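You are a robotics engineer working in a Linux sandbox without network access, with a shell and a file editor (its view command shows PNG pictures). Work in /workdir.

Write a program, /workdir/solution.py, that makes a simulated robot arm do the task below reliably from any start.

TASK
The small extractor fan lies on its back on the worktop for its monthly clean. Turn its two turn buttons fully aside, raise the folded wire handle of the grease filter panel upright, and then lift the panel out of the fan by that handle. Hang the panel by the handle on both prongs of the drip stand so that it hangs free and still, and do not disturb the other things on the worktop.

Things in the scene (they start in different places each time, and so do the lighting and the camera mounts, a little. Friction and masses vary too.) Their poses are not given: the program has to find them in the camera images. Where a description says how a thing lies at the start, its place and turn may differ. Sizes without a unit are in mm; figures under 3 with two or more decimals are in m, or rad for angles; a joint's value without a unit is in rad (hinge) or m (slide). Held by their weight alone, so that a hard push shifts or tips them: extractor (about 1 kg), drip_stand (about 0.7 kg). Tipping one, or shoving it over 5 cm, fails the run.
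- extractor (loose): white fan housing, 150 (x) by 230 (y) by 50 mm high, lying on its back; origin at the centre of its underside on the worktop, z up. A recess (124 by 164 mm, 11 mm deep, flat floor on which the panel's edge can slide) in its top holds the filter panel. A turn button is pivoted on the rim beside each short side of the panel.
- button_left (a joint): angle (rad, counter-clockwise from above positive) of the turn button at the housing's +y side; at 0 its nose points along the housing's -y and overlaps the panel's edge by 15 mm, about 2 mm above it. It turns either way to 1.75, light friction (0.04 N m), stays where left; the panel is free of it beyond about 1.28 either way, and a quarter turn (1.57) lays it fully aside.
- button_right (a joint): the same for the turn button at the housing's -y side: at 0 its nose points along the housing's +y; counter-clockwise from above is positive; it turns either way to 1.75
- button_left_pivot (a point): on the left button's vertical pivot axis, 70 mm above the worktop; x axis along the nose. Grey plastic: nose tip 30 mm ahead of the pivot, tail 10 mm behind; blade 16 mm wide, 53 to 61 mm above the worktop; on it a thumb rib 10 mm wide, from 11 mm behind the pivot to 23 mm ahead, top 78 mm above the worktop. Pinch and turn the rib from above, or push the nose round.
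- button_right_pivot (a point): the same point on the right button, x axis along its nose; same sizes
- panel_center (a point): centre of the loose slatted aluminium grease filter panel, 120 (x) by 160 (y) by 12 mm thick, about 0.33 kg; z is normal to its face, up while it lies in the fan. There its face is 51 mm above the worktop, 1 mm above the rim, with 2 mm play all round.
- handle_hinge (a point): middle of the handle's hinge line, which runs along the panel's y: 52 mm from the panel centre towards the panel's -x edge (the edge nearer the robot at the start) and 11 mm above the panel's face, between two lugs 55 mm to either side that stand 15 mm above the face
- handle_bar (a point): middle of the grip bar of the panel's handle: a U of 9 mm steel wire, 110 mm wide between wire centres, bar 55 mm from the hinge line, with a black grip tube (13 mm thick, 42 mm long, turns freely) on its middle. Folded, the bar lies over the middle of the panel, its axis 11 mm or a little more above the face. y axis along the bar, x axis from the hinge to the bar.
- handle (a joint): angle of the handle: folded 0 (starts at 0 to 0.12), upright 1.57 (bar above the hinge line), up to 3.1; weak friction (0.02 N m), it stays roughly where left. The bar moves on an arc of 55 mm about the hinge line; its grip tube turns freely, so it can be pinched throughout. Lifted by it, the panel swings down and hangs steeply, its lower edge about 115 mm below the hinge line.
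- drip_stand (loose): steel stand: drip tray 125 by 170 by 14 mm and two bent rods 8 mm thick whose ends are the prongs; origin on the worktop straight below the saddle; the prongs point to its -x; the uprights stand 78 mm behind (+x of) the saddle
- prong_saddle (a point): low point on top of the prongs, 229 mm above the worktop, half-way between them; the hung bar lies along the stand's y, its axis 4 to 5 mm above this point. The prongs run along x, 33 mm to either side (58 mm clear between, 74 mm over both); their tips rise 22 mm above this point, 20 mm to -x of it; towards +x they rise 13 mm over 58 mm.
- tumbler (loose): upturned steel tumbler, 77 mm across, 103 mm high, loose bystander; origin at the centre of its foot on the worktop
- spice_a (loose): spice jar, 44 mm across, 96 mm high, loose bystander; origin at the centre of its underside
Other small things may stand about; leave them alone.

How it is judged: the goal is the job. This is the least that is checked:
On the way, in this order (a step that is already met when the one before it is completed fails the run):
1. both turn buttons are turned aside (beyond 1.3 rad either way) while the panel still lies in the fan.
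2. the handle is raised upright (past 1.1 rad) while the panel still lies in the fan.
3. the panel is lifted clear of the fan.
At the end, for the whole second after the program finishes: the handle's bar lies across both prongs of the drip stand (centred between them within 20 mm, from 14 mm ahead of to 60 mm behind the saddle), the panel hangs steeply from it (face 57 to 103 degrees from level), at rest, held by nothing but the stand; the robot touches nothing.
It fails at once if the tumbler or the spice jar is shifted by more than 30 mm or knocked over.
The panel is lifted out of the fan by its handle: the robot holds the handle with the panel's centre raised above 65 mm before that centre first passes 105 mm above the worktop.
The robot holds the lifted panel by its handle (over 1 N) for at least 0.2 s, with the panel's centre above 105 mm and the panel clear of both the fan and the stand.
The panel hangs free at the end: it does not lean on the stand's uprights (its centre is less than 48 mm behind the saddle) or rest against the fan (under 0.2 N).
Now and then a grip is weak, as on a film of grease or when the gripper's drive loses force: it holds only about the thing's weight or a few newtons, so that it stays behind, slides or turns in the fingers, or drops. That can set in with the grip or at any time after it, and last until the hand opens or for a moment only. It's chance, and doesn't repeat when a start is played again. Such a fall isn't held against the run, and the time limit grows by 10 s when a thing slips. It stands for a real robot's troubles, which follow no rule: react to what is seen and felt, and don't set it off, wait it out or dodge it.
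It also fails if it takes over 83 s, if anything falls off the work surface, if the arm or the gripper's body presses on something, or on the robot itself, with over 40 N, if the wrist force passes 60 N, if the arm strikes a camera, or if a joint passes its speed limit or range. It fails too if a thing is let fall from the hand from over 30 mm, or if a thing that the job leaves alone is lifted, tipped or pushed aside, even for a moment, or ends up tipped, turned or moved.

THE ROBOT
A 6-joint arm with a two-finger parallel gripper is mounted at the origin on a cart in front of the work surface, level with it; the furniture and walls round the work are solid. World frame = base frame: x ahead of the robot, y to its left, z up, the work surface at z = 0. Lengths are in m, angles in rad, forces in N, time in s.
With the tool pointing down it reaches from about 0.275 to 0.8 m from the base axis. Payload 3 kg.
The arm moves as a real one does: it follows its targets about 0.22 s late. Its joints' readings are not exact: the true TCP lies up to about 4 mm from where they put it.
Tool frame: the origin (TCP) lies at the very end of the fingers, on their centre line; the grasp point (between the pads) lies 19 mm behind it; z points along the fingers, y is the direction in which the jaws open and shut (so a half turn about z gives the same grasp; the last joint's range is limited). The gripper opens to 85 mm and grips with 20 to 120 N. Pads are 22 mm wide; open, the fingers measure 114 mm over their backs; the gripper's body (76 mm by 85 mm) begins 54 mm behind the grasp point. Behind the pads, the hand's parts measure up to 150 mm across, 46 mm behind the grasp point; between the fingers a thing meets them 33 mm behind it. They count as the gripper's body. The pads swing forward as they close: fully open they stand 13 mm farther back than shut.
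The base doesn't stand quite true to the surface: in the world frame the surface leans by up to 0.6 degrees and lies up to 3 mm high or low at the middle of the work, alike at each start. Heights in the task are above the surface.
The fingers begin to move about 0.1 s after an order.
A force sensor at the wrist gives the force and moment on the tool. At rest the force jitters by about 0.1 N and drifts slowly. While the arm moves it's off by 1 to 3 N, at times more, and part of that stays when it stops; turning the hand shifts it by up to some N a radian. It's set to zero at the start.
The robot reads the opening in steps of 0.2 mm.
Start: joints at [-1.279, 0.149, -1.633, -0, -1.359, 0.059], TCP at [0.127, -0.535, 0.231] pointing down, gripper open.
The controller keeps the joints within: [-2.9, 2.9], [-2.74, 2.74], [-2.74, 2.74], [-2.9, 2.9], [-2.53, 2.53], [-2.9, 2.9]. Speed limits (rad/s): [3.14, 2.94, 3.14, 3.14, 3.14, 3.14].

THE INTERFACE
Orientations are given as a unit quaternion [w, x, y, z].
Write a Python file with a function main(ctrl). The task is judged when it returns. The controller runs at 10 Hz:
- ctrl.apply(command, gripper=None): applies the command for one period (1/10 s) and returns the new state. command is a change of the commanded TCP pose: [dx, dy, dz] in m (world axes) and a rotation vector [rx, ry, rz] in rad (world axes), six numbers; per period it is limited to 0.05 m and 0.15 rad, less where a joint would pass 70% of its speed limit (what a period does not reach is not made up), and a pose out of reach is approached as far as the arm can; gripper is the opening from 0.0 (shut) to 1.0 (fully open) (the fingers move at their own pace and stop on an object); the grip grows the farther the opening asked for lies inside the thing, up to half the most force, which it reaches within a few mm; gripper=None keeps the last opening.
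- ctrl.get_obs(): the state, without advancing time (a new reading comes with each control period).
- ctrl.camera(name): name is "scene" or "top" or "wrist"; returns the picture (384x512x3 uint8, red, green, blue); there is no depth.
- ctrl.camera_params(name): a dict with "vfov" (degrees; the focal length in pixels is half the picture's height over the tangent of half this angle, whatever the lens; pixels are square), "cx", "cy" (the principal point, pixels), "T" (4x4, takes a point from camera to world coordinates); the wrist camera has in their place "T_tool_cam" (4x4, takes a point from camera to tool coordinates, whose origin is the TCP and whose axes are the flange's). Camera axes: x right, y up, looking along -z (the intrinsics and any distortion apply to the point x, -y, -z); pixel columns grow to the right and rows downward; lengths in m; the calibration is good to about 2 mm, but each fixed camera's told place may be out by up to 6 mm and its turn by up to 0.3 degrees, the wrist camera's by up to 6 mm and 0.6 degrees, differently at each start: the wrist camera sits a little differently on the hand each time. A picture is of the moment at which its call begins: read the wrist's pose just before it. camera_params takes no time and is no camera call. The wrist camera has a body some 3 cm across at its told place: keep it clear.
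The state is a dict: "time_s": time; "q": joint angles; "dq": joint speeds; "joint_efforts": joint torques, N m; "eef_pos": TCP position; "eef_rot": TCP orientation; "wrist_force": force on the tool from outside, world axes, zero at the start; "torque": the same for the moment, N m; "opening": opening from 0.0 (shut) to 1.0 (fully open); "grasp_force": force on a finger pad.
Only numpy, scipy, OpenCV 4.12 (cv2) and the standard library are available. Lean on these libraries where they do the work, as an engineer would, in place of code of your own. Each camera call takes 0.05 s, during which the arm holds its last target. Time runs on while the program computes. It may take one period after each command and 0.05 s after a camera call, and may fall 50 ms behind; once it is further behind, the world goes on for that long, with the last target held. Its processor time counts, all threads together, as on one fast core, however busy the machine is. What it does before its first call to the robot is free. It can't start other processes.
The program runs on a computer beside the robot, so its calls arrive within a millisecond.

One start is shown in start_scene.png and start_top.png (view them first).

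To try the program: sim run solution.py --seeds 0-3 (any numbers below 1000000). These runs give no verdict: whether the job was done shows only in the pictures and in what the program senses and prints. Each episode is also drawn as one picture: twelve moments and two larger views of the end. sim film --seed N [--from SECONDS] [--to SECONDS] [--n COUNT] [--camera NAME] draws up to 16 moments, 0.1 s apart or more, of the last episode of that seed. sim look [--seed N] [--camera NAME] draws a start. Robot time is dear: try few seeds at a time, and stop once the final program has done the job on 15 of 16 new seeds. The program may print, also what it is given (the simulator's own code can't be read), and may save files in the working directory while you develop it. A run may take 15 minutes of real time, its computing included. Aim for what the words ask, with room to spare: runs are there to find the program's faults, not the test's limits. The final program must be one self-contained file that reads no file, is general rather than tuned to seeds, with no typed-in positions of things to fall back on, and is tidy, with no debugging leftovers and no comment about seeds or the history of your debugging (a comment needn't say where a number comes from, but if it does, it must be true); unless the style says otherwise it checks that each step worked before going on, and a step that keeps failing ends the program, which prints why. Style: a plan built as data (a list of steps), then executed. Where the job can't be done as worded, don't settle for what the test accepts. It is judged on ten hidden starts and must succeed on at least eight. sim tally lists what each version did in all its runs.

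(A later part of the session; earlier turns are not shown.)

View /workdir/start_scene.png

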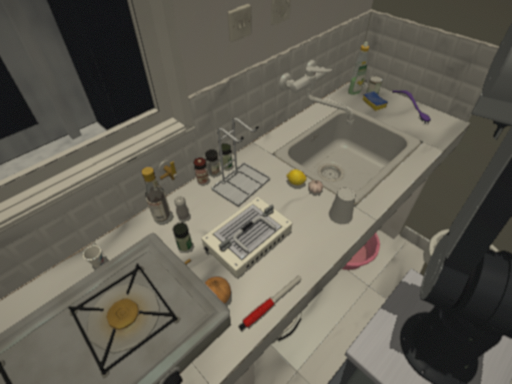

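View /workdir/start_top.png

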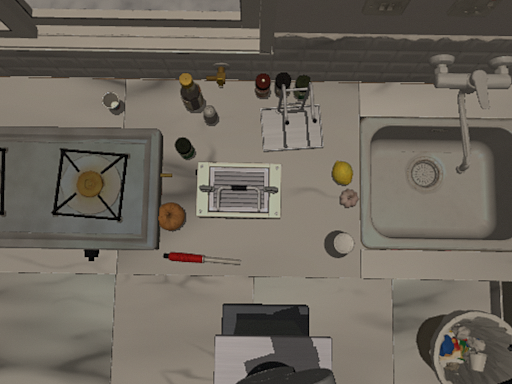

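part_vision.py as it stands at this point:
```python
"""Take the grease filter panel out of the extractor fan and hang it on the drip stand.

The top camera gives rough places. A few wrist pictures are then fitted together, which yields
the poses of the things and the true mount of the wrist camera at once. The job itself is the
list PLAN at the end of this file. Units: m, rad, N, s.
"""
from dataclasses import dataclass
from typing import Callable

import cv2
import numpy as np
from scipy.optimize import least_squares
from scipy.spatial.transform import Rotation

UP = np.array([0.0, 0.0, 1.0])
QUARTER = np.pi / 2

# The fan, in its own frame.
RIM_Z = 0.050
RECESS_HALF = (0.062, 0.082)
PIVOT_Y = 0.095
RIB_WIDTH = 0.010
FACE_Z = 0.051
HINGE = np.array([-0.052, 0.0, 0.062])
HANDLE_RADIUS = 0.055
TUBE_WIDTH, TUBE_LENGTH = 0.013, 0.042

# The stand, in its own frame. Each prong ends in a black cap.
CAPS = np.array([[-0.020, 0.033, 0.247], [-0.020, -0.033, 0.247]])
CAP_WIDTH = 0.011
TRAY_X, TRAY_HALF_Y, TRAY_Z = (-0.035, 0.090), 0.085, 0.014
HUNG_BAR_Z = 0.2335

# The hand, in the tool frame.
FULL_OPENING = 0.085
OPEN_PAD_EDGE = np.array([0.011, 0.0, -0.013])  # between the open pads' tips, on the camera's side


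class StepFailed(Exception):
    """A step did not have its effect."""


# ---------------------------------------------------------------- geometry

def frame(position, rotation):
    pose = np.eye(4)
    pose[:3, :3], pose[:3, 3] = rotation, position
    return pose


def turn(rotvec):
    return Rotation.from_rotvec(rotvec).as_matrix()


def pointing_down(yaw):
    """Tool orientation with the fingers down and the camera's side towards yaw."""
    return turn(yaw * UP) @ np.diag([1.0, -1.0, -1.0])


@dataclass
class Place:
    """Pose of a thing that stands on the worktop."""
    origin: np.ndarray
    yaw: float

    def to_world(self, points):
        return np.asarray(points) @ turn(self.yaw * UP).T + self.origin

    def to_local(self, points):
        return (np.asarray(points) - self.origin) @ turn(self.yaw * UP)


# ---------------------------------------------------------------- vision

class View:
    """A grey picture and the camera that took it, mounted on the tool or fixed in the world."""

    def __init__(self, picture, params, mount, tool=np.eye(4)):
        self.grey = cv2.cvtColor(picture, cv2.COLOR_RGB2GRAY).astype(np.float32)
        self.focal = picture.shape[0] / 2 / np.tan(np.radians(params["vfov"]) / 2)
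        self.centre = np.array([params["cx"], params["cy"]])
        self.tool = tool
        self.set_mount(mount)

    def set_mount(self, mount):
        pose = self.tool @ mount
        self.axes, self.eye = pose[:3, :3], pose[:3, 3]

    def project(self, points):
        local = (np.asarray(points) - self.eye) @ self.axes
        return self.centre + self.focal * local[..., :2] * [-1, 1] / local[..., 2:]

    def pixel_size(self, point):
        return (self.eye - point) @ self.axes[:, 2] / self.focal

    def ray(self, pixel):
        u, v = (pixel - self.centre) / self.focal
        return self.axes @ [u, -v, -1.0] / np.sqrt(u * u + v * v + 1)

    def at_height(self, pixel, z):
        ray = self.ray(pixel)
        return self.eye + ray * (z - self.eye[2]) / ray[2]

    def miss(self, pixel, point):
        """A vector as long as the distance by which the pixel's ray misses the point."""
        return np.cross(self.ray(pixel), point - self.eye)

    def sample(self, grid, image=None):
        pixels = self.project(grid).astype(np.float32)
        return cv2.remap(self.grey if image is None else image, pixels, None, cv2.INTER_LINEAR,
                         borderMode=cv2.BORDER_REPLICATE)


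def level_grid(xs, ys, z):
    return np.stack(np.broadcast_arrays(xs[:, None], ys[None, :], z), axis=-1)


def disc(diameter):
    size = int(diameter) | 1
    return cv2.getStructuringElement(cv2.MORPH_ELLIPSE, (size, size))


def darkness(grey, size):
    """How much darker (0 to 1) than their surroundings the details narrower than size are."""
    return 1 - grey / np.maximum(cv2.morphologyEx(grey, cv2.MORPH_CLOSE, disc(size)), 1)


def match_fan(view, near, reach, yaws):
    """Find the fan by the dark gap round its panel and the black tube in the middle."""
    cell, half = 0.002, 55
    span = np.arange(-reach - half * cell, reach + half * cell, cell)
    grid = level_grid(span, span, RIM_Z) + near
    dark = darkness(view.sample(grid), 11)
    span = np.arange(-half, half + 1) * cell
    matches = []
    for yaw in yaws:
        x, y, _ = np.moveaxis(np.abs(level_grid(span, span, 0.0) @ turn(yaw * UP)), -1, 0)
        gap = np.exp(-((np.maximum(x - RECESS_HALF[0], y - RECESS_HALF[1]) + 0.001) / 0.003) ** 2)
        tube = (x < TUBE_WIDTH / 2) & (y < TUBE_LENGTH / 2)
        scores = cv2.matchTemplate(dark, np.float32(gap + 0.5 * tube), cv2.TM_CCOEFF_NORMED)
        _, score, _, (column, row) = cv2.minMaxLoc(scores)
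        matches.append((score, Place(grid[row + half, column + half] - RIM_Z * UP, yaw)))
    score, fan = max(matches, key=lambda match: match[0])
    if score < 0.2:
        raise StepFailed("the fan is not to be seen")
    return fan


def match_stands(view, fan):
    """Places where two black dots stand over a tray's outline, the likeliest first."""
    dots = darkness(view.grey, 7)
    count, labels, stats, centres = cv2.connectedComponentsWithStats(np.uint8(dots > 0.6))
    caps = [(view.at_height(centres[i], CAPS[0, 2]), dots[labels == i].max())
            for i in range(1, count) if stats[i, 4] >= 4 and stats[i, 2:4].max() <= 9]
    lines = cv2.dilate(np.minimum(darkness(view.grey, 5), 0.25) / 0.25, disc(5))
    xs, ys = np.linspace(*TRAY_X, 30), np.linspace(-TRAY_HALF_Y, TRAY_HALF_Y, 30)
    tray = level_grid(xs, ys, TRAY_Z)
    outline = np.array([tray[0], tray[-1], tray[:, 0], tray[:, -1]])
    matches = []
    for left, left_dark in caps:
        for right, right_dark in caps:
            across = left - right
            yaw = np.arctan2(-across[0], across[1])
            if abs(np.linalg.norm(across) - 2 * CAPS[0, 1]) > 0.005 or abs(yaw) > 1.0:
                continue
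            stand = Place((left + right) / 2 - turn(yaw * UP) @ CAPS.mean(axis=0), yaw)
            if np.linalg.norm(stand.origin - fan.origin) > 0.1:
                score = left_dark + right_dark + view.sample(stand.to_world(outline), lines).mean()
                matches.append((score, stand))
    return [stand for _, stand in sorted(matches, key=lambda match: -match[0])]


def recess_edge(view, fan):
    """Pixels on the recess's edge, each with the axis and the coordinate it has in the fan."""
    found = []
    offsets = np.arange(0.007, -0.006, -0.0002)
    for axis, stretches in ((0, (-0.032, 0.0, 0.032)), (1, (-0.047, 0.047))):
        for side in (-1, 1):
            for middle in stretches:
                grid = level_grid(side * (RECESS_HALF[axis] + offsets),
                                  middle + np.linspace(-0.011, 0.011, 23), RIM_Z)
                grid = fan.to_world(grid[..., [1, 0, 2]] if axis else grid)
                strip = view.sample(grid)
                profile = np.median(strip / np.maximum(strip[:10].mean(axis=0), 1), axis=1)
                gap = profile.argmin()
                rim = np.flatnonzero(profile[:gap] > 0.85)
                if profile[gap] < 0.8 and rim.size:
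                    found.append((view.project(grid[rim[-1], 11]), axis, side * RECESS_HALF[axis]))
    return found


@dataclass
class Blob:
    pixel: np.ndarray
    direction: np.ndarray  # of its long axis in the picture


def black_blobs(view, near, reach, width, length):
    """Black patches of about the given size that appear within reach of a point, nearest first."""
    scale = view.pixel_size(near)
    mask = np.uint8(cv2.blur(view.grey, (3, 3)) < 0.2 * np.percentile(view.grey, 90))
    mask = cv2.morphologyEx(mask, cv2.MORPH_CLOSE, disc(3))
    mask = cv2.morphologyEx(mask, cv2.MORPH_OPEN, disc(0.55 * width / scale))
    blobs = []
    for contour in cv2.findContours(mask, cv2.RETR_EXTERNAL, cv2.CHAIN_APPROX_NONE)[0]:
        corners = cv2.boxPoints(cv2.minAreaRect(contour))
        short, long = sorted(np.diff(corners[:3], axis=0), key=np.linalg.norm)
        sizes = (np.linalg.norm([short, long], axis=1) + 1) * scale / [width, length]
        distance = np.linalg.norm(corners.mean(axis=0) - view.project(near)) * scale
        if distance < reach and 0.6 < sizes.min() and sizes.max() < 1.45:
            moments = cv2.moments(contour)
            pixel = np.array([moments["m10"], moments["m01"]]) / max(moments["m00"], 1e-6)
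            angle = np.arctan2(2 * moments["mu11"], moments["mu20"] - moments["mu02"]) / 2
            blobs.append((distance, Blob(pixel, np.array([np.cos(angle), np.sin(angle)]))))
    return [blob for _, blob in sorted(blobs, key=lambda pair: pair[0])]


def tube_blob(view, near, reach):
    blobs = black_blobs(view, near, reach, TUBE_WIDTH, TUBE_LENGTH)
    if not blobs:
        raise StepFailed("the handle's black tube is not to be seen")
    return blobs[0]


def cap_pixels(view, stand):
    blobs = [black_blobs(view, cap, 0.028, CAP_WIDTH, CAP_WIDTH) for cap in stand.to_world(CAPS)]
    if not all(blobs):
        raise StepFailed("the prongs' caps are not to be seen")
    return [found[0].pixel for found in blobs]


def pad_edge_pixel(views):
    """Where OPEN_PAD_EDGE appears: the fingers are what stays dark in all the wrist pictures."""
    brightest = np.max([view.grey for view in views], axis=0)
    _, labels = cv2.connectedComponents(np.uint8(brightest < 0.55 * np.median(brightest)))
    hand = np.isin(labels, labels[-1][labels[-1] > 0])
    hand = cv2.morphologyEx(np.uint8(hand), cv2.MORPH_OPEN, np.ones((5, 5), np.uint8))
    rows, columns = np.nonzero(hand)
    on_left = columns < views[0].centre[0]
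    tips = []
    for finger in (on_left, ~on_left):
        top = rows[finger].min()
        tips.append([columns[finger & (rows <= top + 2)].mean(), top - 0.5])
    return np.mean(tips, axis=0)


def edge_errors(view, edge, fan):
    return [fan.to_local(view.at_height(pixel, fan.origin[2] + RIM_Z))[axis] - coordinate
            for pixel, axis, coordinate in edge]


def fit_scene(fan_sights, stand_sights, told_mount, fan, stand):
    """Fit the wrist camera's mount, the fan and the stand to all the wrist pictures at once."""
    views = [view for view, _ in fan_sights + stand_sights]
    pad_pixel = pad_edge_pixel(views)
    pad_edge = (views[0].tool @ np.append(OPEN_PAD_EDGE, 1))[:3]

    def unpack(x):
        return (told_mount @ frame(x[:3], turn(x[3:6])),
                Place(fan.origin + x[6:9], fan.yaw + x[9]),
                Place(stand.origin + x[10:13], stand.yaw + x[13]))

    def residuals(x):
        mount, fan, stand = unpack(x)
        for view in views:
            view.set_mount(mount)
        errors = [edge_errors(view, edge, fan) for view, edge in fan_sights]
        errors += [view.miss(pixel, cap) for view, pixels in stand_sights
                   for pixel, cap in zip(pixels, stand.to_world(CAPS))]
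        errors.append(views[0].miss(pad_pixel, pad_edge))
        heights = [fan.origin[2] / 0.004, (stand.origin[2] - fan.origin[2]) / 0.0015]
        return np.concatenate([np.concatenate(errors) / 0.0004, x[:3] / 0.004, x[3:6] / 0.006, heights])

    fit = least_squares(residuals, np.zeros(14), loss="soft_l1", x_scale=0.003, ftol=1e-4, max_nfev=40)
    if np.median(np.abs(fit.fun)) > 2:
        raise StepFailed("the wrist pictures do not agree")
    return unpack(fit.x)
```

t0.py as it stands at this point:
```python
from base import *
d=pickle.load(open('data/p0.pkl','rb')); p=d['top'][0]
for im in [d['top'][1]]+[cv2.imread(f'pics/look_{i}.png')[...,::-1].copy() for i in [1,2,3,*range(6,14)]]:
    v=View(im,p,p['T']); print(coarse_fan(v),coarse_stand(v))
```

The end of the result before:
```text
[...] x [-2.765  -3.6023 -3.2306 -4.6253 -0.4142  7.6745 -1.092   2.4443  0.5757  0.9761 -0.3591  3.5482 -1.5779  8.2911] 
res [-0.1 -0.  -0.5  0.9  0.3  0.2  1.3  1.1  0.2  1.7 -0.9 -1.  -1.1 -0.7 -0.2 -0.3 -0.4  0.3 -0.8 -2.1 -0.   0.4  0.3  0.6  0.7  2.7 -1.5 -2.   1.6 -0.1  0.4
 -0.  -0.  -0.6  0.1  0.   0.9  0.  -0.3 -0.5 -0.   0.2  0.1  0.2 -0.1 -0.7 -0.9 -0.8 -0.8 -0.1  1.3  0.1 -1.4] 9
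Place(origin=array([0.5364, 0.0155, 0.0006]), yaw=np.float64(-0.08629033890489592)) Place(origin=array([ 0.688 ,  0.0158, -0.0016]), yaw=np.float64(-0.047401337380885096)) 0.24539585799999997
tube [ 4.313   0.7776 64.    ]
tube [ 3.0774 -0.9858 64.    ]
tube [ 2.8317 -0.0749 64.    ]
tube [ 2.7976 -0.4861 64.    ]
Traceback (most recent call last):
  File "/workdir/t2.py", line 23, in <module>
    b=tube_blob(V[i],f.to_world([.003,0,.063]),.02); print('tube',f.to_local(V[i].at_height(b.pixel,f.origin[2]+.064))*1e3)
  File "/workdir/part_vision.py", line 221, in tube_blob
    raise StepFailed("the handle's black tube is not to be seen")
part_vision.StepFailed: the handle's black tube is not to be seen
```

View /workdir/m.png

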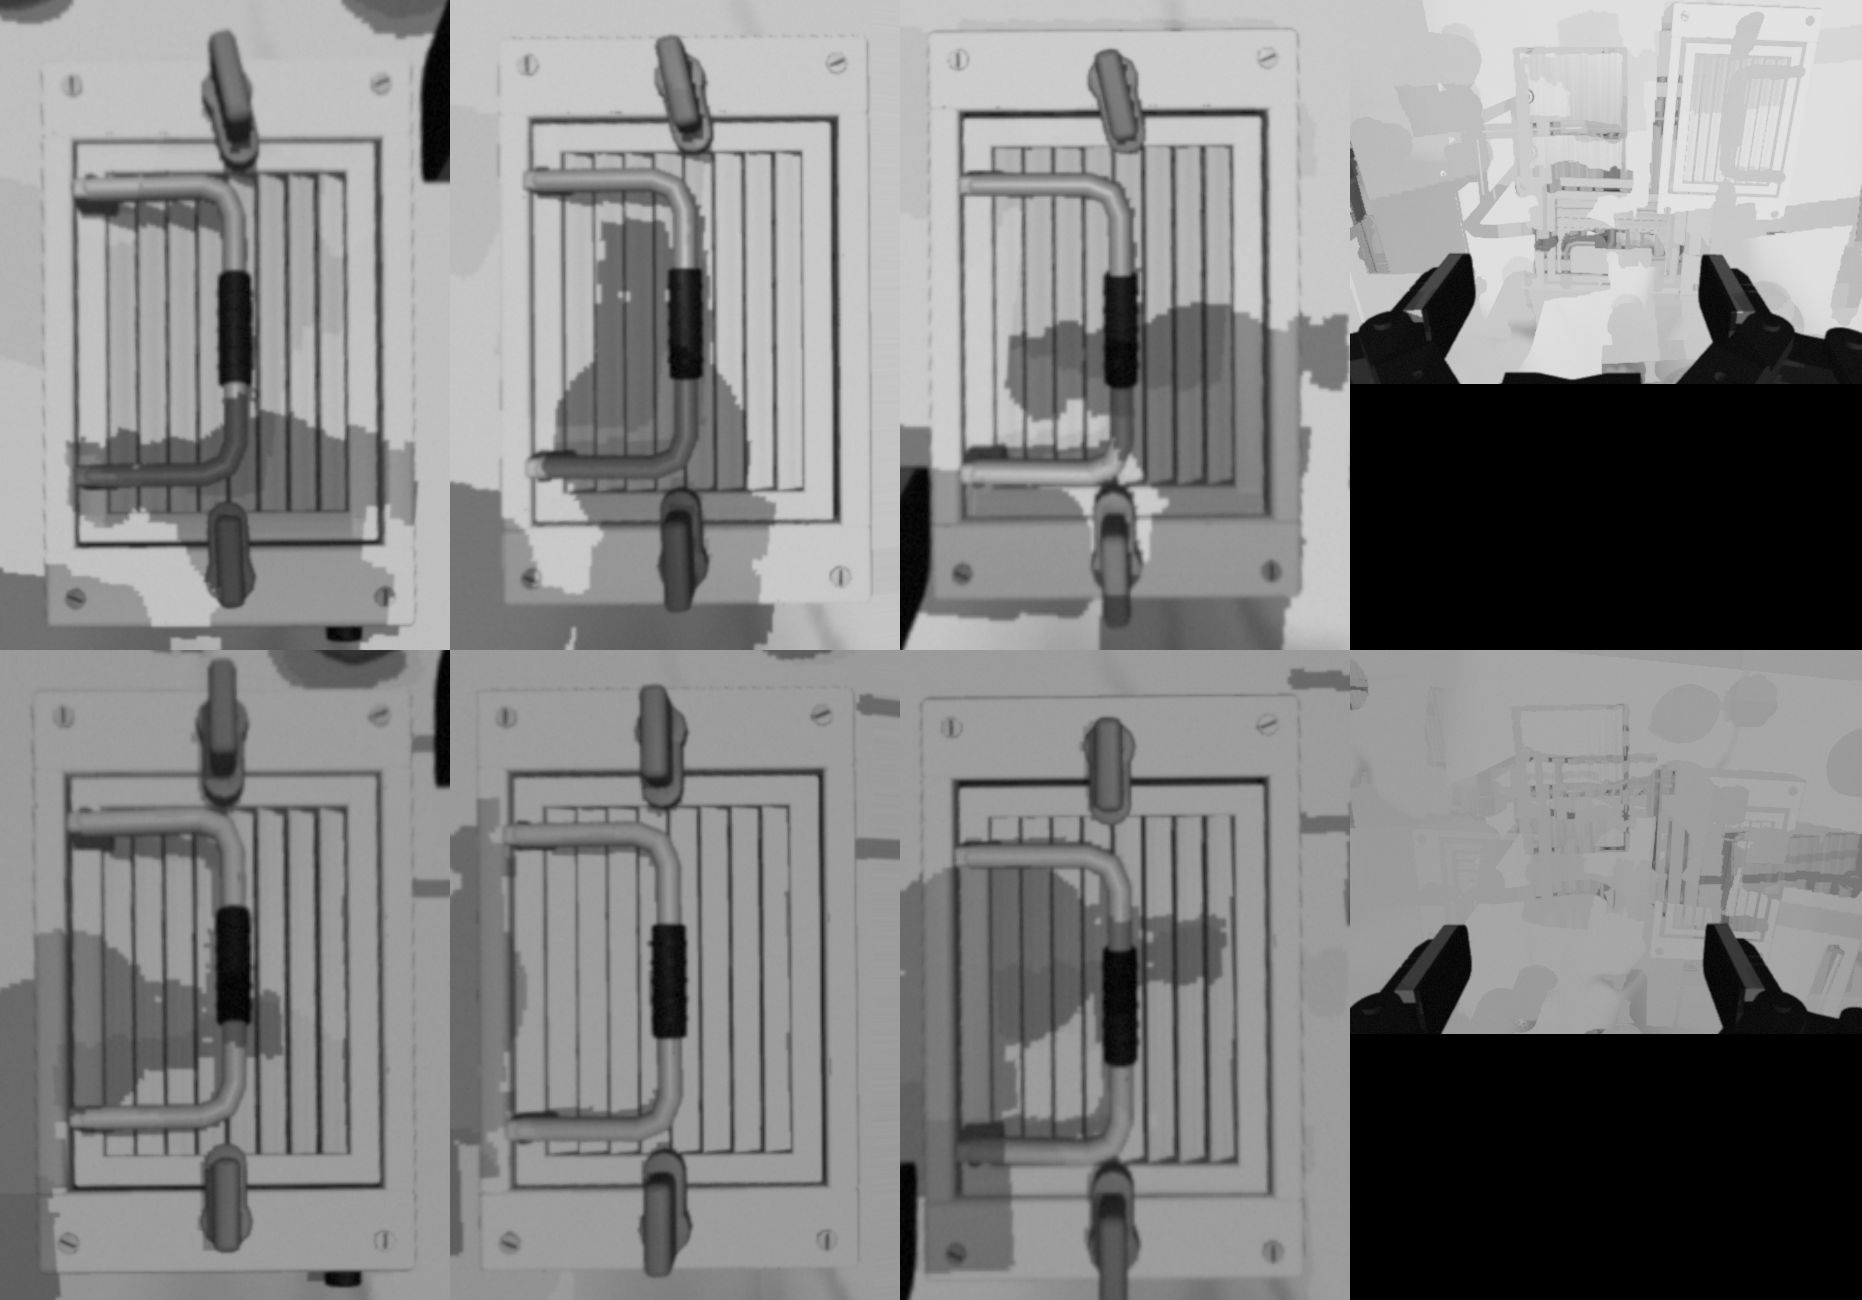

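```bash
cd /workdir; python3 - <<'E'
s=open('part_vision.py').read()
a=s.index('def black_blobs'); b=s.index('def pad_edge_pixel')
s=s[:a]+'''def black_blob(view, near, reach, width, length):
    """The black patch within reach of a point that best fits the given size, or None."""
    scale = view.pixel_size(near)
    shade = cv2.blur(view.grey, (3, 3)) / np.percentile(view.grey, 90)
    shade = cv2.morphologyEx(shade, cv2.MORPH_OPEN, disc(3))
    shade = cv2.morphologyEx(shade, cv2.MORPH_CLOSE, disc(0.55 * width / scale))
    best, least_cost = None, np.inf
    for level in (0.1, 0.14, 0.19, 0.25):
        contours, _ = cv2.findContours(np.uint8(shade < level), cv2.RETR_EXTERNAL, cv2.CHAIN_APPROX_NONE)
        for contour in contours:
            middle, sides, _ = cv2.minAreaRect(contour)
            misfit = np.abs(np.log((np.sort(sides) + 1) * scale / [width, length]))
            distance = np.linalg.norm(middle - view.project(near)) * scale / reach
            cost = misfit @ [1, 2] + 0.5 * distance
            if distance < 1 and misfit.max() < 0.45 and cost < least_cost:
                moments = cv2.moments(contour)
                pixel = np.array([moments["m10"], moments["m01"]]) / max(moments["m00"], 1e-6)
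                angle = np.arctan2(2 * moments["mu11"], moments["mu20"] - moments["mu02"]) / 2
                best, least_cost = Blob(pixel, np.array([np.cos(angle), np.sin(angle)])), cost
    return best


def tube_blob(view, near, reach):
    blob = black_blob(view, near, reach, TUBE_WIDTH, TUBE_LENGTH)
    if not blob:
        raise StepFailed("the handle's black tube is not to be seen")
    return blob


def cap_pixels(view, stand):
    blobs = [black_blob(view, cap, 0.028, CAP_WIDTH, CAP_WIDTH) for cap in stand.to_world(CAPS)]
    if not all(blobs):
        raise StepFailed("the prongs' caps are not to be seen")
    return [blob.pixel for blob in blobs]


'''+s[b:]
open('part_vision.py','w').write(s)
E
python3 t2.py
```

View /workdir/m.png

```text
Place(origin=array([0.5375, 0.013 , 0.    ]), yaw=np.float64(-0.08726646259971647)) [Place(origin=array([0.6883, 0.0123, 0.    ]), yaw=np.float64(-0.05569244929004763)), Place(origin=array([0.1307, 0.0024, 0.    ]), yaw=np.float64(-0.025496450575085487)), Place(origin=array([ 0.1938, -0.4443,  0.    ]), yaw=np.float64(-0.5286556418954683))] 0.14636202399999987
x [-2.4476 -3.4268 -3.4774 -6.4703  0.491   0.0951 -0.9153  2.5549  1.059  -7.213  -0.4373  3.2566 -0.8676 -2.2186] 
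res [ 0.1  0.1 -0.3  0.5 -0.2 -0.3  0.6  0.3 -1.3  0.4 -0.2  0.1 -0.1 -0.3 -0.2  1.8 -0.8 -1.1  1.9  0.1  0.6  0.2  0.1 -1.   0.1  0.   1.3 -0.2 -0.5 -0.8 -0.
  0.3  0.1  0.2 -0.1 -0.6 -0.9 -0.9 -1.1  0.1  0.   0.3 -1.3] 14
Place(origin=array([0.5366, 0.0156, 0.0011]), yaw=np.float64(-0.09447948902362453)) Place(origin=array([ 0.6879,  0.0156, -0.0009]), yaw=np.float64(-0.057911014343645144)) 0.193150135
x [-2.6473 -3.5085 -3.0658 -5.0775 -0.0766  7.6062 -1.0883  2.4421  0.7597  0.8567 -0.3596  3.3865 -1.4542  5.1561] 
res [-0.1  0.  -0.4  0.9  0.3  0.2  1.3  1.1  0.2  1.7 -0.9 -1.  -1.1 -0.7 -0.2 -0.2 -0.5  0.3 -0.9 -2.2 -0.1  0.3  0.2  0.6  0.6  2.7 -1.5 -2.   1.6 -0.1  0.5
  0.2  0.1 -0.5  0.1  0.   0.8 -0.2 -0.3 -0.7 -0.   0.2  0.1  0.3 -0.2 -0.7 -0.9 -0.8 -0.8 -0.   1.3  0.2 -1.5] 9
Place(origin=array([0.5364, 0.0155, 0.0008]), yaw=np.float64(-0.08640979059230135)) Place(origin=array([ 0.688 ,  0.0157, -0.0015]), yaw=np.float64(-0.05053633331292411)) 0.18982159100000007
tube [ 4.3049  1.1059 64.    ]
tube [ 2.9576 -0.3302 64.    ]
tube [ 2.7297  0.0083 64.    ]
tube [ 2.7062 -0.513  64.    ]
tube [ 2.3159  2.5609 64.    ]
tube [ 2.6842  1.7918 64.    ]
tube [ 2.8196  1.1705 64.    ]
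shut tip [296.1148 297.5776]
Place(origin=array([ 0.7078, -0.0966,  0.    ]), yaw=np.float64(0.12217304763960307)) [] 0.18094588899999975
Traceback (most recent call last):
  File "/workdir/t2.py", line 19, in <module>
    ss=[(V[i],cap_pixels(V[i],st[0])) for i in (0,1)]
                              ~~^^^
IndexError: list index out of range
```

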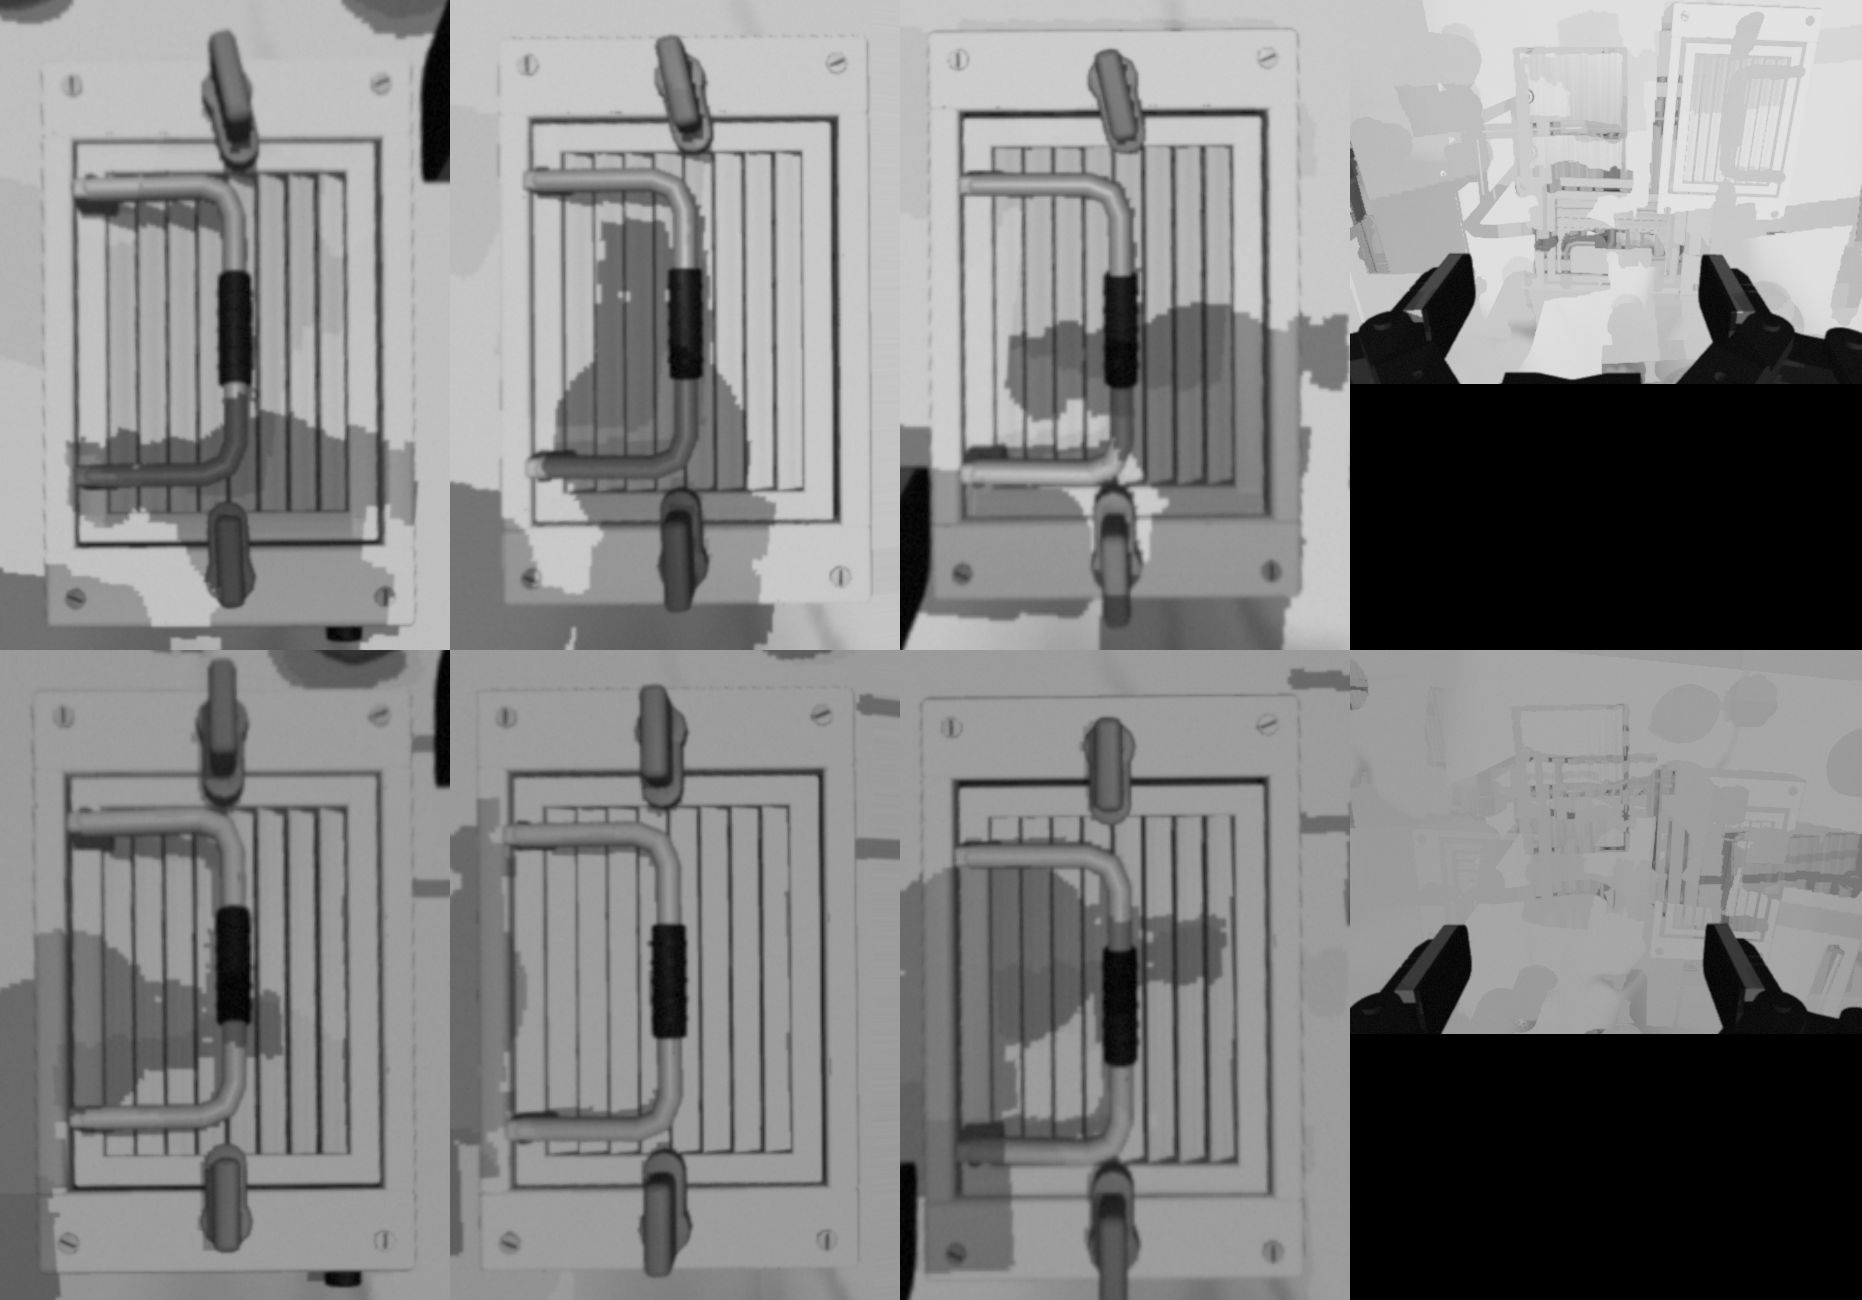

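```bash
cd /workdir; python3 - <<'E'
s=open('part_vision.py').read()
s=s.replace('''        tube = (x < TUBE_WIDTH / 2) & (y < TUBE_LENGTH / 2)
        scores = cv2.matchTemplate(dark, np.float32(gap + 0.5 * tube), cv2.TM_CCOEFF_NORMED)
''','''        tube = np.float32((x < TUBE_WIDTH / 2) & (y < TUBE_LENGTH / 2))
        scores = (cv2.matchTemplate(dark, np.float32(gap), cv2.TM_CCOEFF_NORMED)
                  * cv2.dilate(cv2.matchTemplate(dark, tube / tube.sum(), cv2.TM_CCORR), disc(11)) ** 2)
''').replace("if score < 0.2:","if score < 0.04:")
open('part_vision.py','w').write(s)
E
python3 t2.py | tail -22; for s in $(seq 12 35); do sim look --seed $s --camera top >/dev/null; done; ls pics
```

```text
tube [ 2.7325 -0.5165 64.    ]
tube [ 2.3142  2.5585 64.    ]
tube [ 2.6816  1.7906 64.    ]
tube [ 2.8247  1.1782 64.    ]
shut tip [296.1039 297.5691]
Place(origin=array([ 0.5378, -0.0146,  0.    ]), yaw=np.float64(0.05235987755982989)) [Place(origin=array([ 0.6935, -0.1037,  0.    ]), yaw=np.float64(0.11028528055436544)), Place(origin=array([ 0.709 , -0.1629,  0.    ]), yaw=np.float64(0.3948720451019965))] 0.297070406
x [ -3.1071   4.1691  -5.9597 -14.4084  -2.2242  -0.6201  -2.9787   4.0095   5.3845  -9.3673  -2.7372   5.0828   0.7764   7.5312] 
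res [ 1.3 -0.7 -2.1  0.4 -0.1  0.4  0.5  0.9 -0.3 -1.1 -0.4 -0.5 -1.   0.3  0.7  1.2 -0.2  0.   0.6 -0.5  0.2  0.3  0.1 -0.1 -0.1 -0.   1.  -0.2 -0.4 -1.2  0.1
  0.4  0.1  0.5 -0.3 -0.8  1.  -1.5 -2.4 -0.4 -0.1  1.3 -3.1] 15
Place(origin=array([ 0.5348, -0.0106,  0.0054]), yaw=np.float64(0.04299253748666918)) Place(origin=array([ 0.6907, -0.0986,  0.0008]), yaw=np.float64(0.11781646322388739)) 0.2750510300000002
x [ -2.9739   2.2872  -7.8804  -4.6745  -1.4     -1.9226  -3.0204   4.0164   1.7001 -11.6142  -2.7511   5.1245  -0.8237   6.0133] 
res [ 0.5 -1.7 -3.4  0.9  0.5  1.1  0.2  0.8  0.3 -0.3  1.6 -2.5  1.1 -0.7 -0.5 -0.8  0.5  1.1 -0.3 -1.7 -1.  -0.9 -1.3  1.6  1.9  2.1 -0.8 -0.4  0.6 -0.3  0.7
  0.6  0.2 -0.6  0.   0.   1.2 -0.4 -0.5 -1.3 -0.1  0.5  0.2  0.7 -0.4 -0.7  0.6 -2.  -0.8 -0.2 -0.3  0.4 -1.7] 13
Place(origin=array([ 0.5348, -0.0106,  0.0017]), yaw=np.float64(0.04074570939317299)) Place(origin=array([ 0.6907, -0.0986, -0.0008]), yaw=np.float64(0.1162986241521805)) 0.323470189
tube [ 4.2103  3.3732 64.    ]
tube [ 2.1537  1.2831 64.    ]
tube [ 2.1953  0.6079 64.    ]
tube [ 3.4133 -0.32   64.    ]
tube [ 2.6387  0.6159 64.    ]
tube [ 3.5613  1.6664 64.    ]
tube [ 3.5509  0.9724 64.    ]
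shut tip [296.3278 319.1777]
film_3_5.png
film_3_6.png
look_1.png
look_10.png
look_11.png
look_12.png
look_13.png
look_14.png
look_15.png
look_16.png
look_17.png
look_18.png
look_19.png
look_2.png
look_20.png
look_21.png
look_22.png
look_23.png
look_24.png
look_25.png
look_26.png
look_27.png
look_28.png
look_29.png
look_3.png
look_30.png
look_31.png
look_32.png
look_33.png
look_34.png
look_35.png
look_36.png
look_37.png
look_4.png
look_5.png
look_6.png
look_7.png
look_8.png
look_9.png
```

```bash
cd /workdir; cp m.png m0.png; cat > t3.py <<'E'
import pickle,sys
src=open('part_vision.py').read().replace("    if score < 0.04:","    print('fan',round(score,2),end=' ')\n    if score < 0.04:").replace("    return [stand for _","    print(np.sort([m[0] for m in matches])[::-1][:3].round(2))\n    return [stand for _")
exec(src)
d=pickle.load(open('data/p0.pkl','rb')); p=d['top'][0]; O=[]
for im in [d['top'][1]]+[cv2.imread(f'pics/look_{i}.png')[...,::-1].copy() for i in [1,2,3,*range(6,38)]]:
    top=View(im,p,p['T']); fan=match_fan(top,top.at_height(top.centre,0),.25,np.radians(np.arange(-45,46,2))); st=match_stands(top,fan)
    o=im[...,::-1].copy()
    cv2.polylines(o,[top.project(fan.to_world([[.062,.082,.05],[-.062,.082,.05],[-.062,-.082,.05],[.062,-.082,.05]])).round().astype(np.int32)],True,(0,0,255))
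    if st:
        for c in top.project(st[0].to_world(CAPS)): cv2.circle(o,tuple(c.round().astype(int)),5,(0,255,0))
        print('    ',fan.origin[:2].round(3),round(fan.yaw,2),st[0].origin[:2].round(3),round(st[0].yaw,2),st[0].to_local(fan.origin)[:2].round(3))
    O.append(o[55:275,110:410])
cv2.imwrite('m.png',np.vstack([np.hstack(O[i:i+6]) for i in range(0,36,6)]))
E
python3 t3.py | paste - -
```

View /workdir/m.png

View /workdir/m0.png

```text
fan 0.28 [2.97 2.17]	     [0.507 0.099] -0.05 [ 0.649 -0.017] -0.15 [-0.158  0.093]
fan 0.24 [2.98 2.17 1.98]	     [0.505 0.099] -0.02 [0.674 0.052] -0.13 [-0.173  0.026]
fan 0.24 [2.96 2.15 2.02]	     [0.499 0.051] -0.05 [0.698 0.07 ] -0.06 [-0.197 -0.031]
fan 0.26 [2.94 2.2 ]	     [0.553 0.113] 0.12 [ 0.718 -0.111] 0.02 [-0.16   0.227]
fan 0.26 [2.94 2.12 1.8 ]	     [0.475 0.025] 0.12 [ 0.686 -0.008] 0.01 [-0.21   0.036]
fan 0.18 [2.92 2.27 1.86]	     [0.547 0.029] -0.09 [0.697 0.032] -0.03 [-0.15  -0.008]
fan 0.1 [2.71 2.16 1.98]	     [0.559 0.009] 0.02 [ 0.709 -0.082] 0.09 [-0.142  0.104]
fan 0.25 [2.76 1.92]	     [0.547 0.119] -0.3 [0.689 0.033] -0.04 [-0.145  0.08 ]
fan 0.25 [2.87 2.28 2.13]	     [0.487 0.095] 0.12 [0.678 0.078] -0.08 [-0.192  0.002]
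fan 0.16 [2.89 2.37 2.21]	     [ 0.491 -0.007] -0.23 [ 0.644 -0.013] -0.15 [-0.152 -0.017]
fan 0.19 [2.71 2.35 2.01]	     [0.517 0.077] 0.19 [0.686 0.025] -0.0 [-0.169  0.051]
fan 0.24 [2.79 2.58 2.46]	     [0.513 0.045] 0.33 [ 0.693 -0.07 ] -0.06 [-0.187  0.105]
fan 0.25 [2.92 2.15 2.1 ]	     [0.499 0.073] -0.26 [0.701 0.005] 0.04 [-0.199  0.077]
fan 0.19 [2.69 2.42 2.  ]	     [ 0.503 -0.009] -0.44 [0.724 0.043] 0.11 [-0.225 -0.027]
fan 0.21 [2.9  2.23 2.17]	     [0.529 0.049] -0.12 [ 0.699 -0.035] 0.12 [-0.159  0.103]
fan 0.17 [2.55]	     [0.481 0.095] -0.12 [0.646 0.108] 0.12 [-0.166  0.007]
fan 0.19 [2.97 2.45 2.17]	     [0.533 0.095] -0.23 [ 0.705 -0.038] 0.12 [-0.155  0.153]
fan 0.13 [2.71]	     [ 0.501 -0.007] -0.19 [0.696 0.02 ] 0.06 [-0.196 -0.016]
fan 0.29 [2.26 2.12 1.61]	     [0.483 0.033] -0.44 [0.817 0.015] -0.22 [-0.33  -0.054]
fan 0.21 [2.92 2.27 1.85]	     [0.501 0.013] -0.05 [ 0.707 -0.022] 0.0 [-0.206  0.036]
fan 0.18 [2.74 2.14]	     [0.491 0.123] -0.12 [0.67  0.079] -0.03 [-0.18   0.039]
fan 0.13 [2.51 2.08 1.94]	     [0.505 0.091] -0.23 [0.682 0.048] 0.09 [-0.173  0.059]
fan 0.22 [2.97 2.26 2.11]	     [0.469 0.009] -0.3 [ 0.683 -0.03 ] -0.08 [-0.217  0.021]
fan 0.18 [2.83 2.24]	     [0.499 0.057] 0.02 [0.683 0.056] -0.08 [-0.183 -0.014]
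fan 0.1 [2.99 2.33 2.33]	     [0.523 0.041] 0.33 [ 0.713 -0.028] -0.09 [-0.195  0.053]
fan 0.13 [2.36]	     [0.503 0.047] 0.12 [ 0.701 -0.011] 0.09 [-0.193  0.075]
fan 0.19 [2.65 2.03 1.8 ]	     [0.481 0.061] -0.26 [0.661 0.043] -0.06 [-0.18   0.007]
fan 0.22 [2.9  2.38 2.28]	     [0.515 0.107] 0.02 [0.681 0.055] -0.09 [-0.17   0.037]
fan 0.21 [2.92 2.17 2.15]	     [0.513 0.135] 0.09 [0.689 0.015] 0.12 [-0.161  0.139]
fan 0.27 [2.91 2.33 2.28]	     [0.541 0.073] 0.02 [ 0.684 -0.039] -0.12 [-0.156  0.095]
fan 0.12 [2.82 2.02 1.92]	     [0.517 0.005] -0.23 [0.699 0.014] 0.03 [-0.183 -0.004]
fan 0.16 [2.86 2.23 1.91]	     [0.541 0.111] 0.09 [ 0.709 -0.032] 0.1 [-0.154  0.159]
fan 0.28 [2.96 2.44 2.39]	     [0.489 0.123] -0.16 [0.705 0.004] 0.15 [-0.196  0.15 ]
fan 0.23 [2.9  1.99 1.97]	     [0.515 0.025] -0.02 [0.658 0.039] 0.0 [-0.143 -0.013]
fan 0.13 [2.59 2.  ]	     [0.559 0.023] 0.05 [ 0.714 -0.039] 0.1 [-0.148  0.077]
fan 0.16 [2.55]	     [0.503 0.055] -0.4 [0.693 0.02 ] 0.1 [-0.186  0.053]
```

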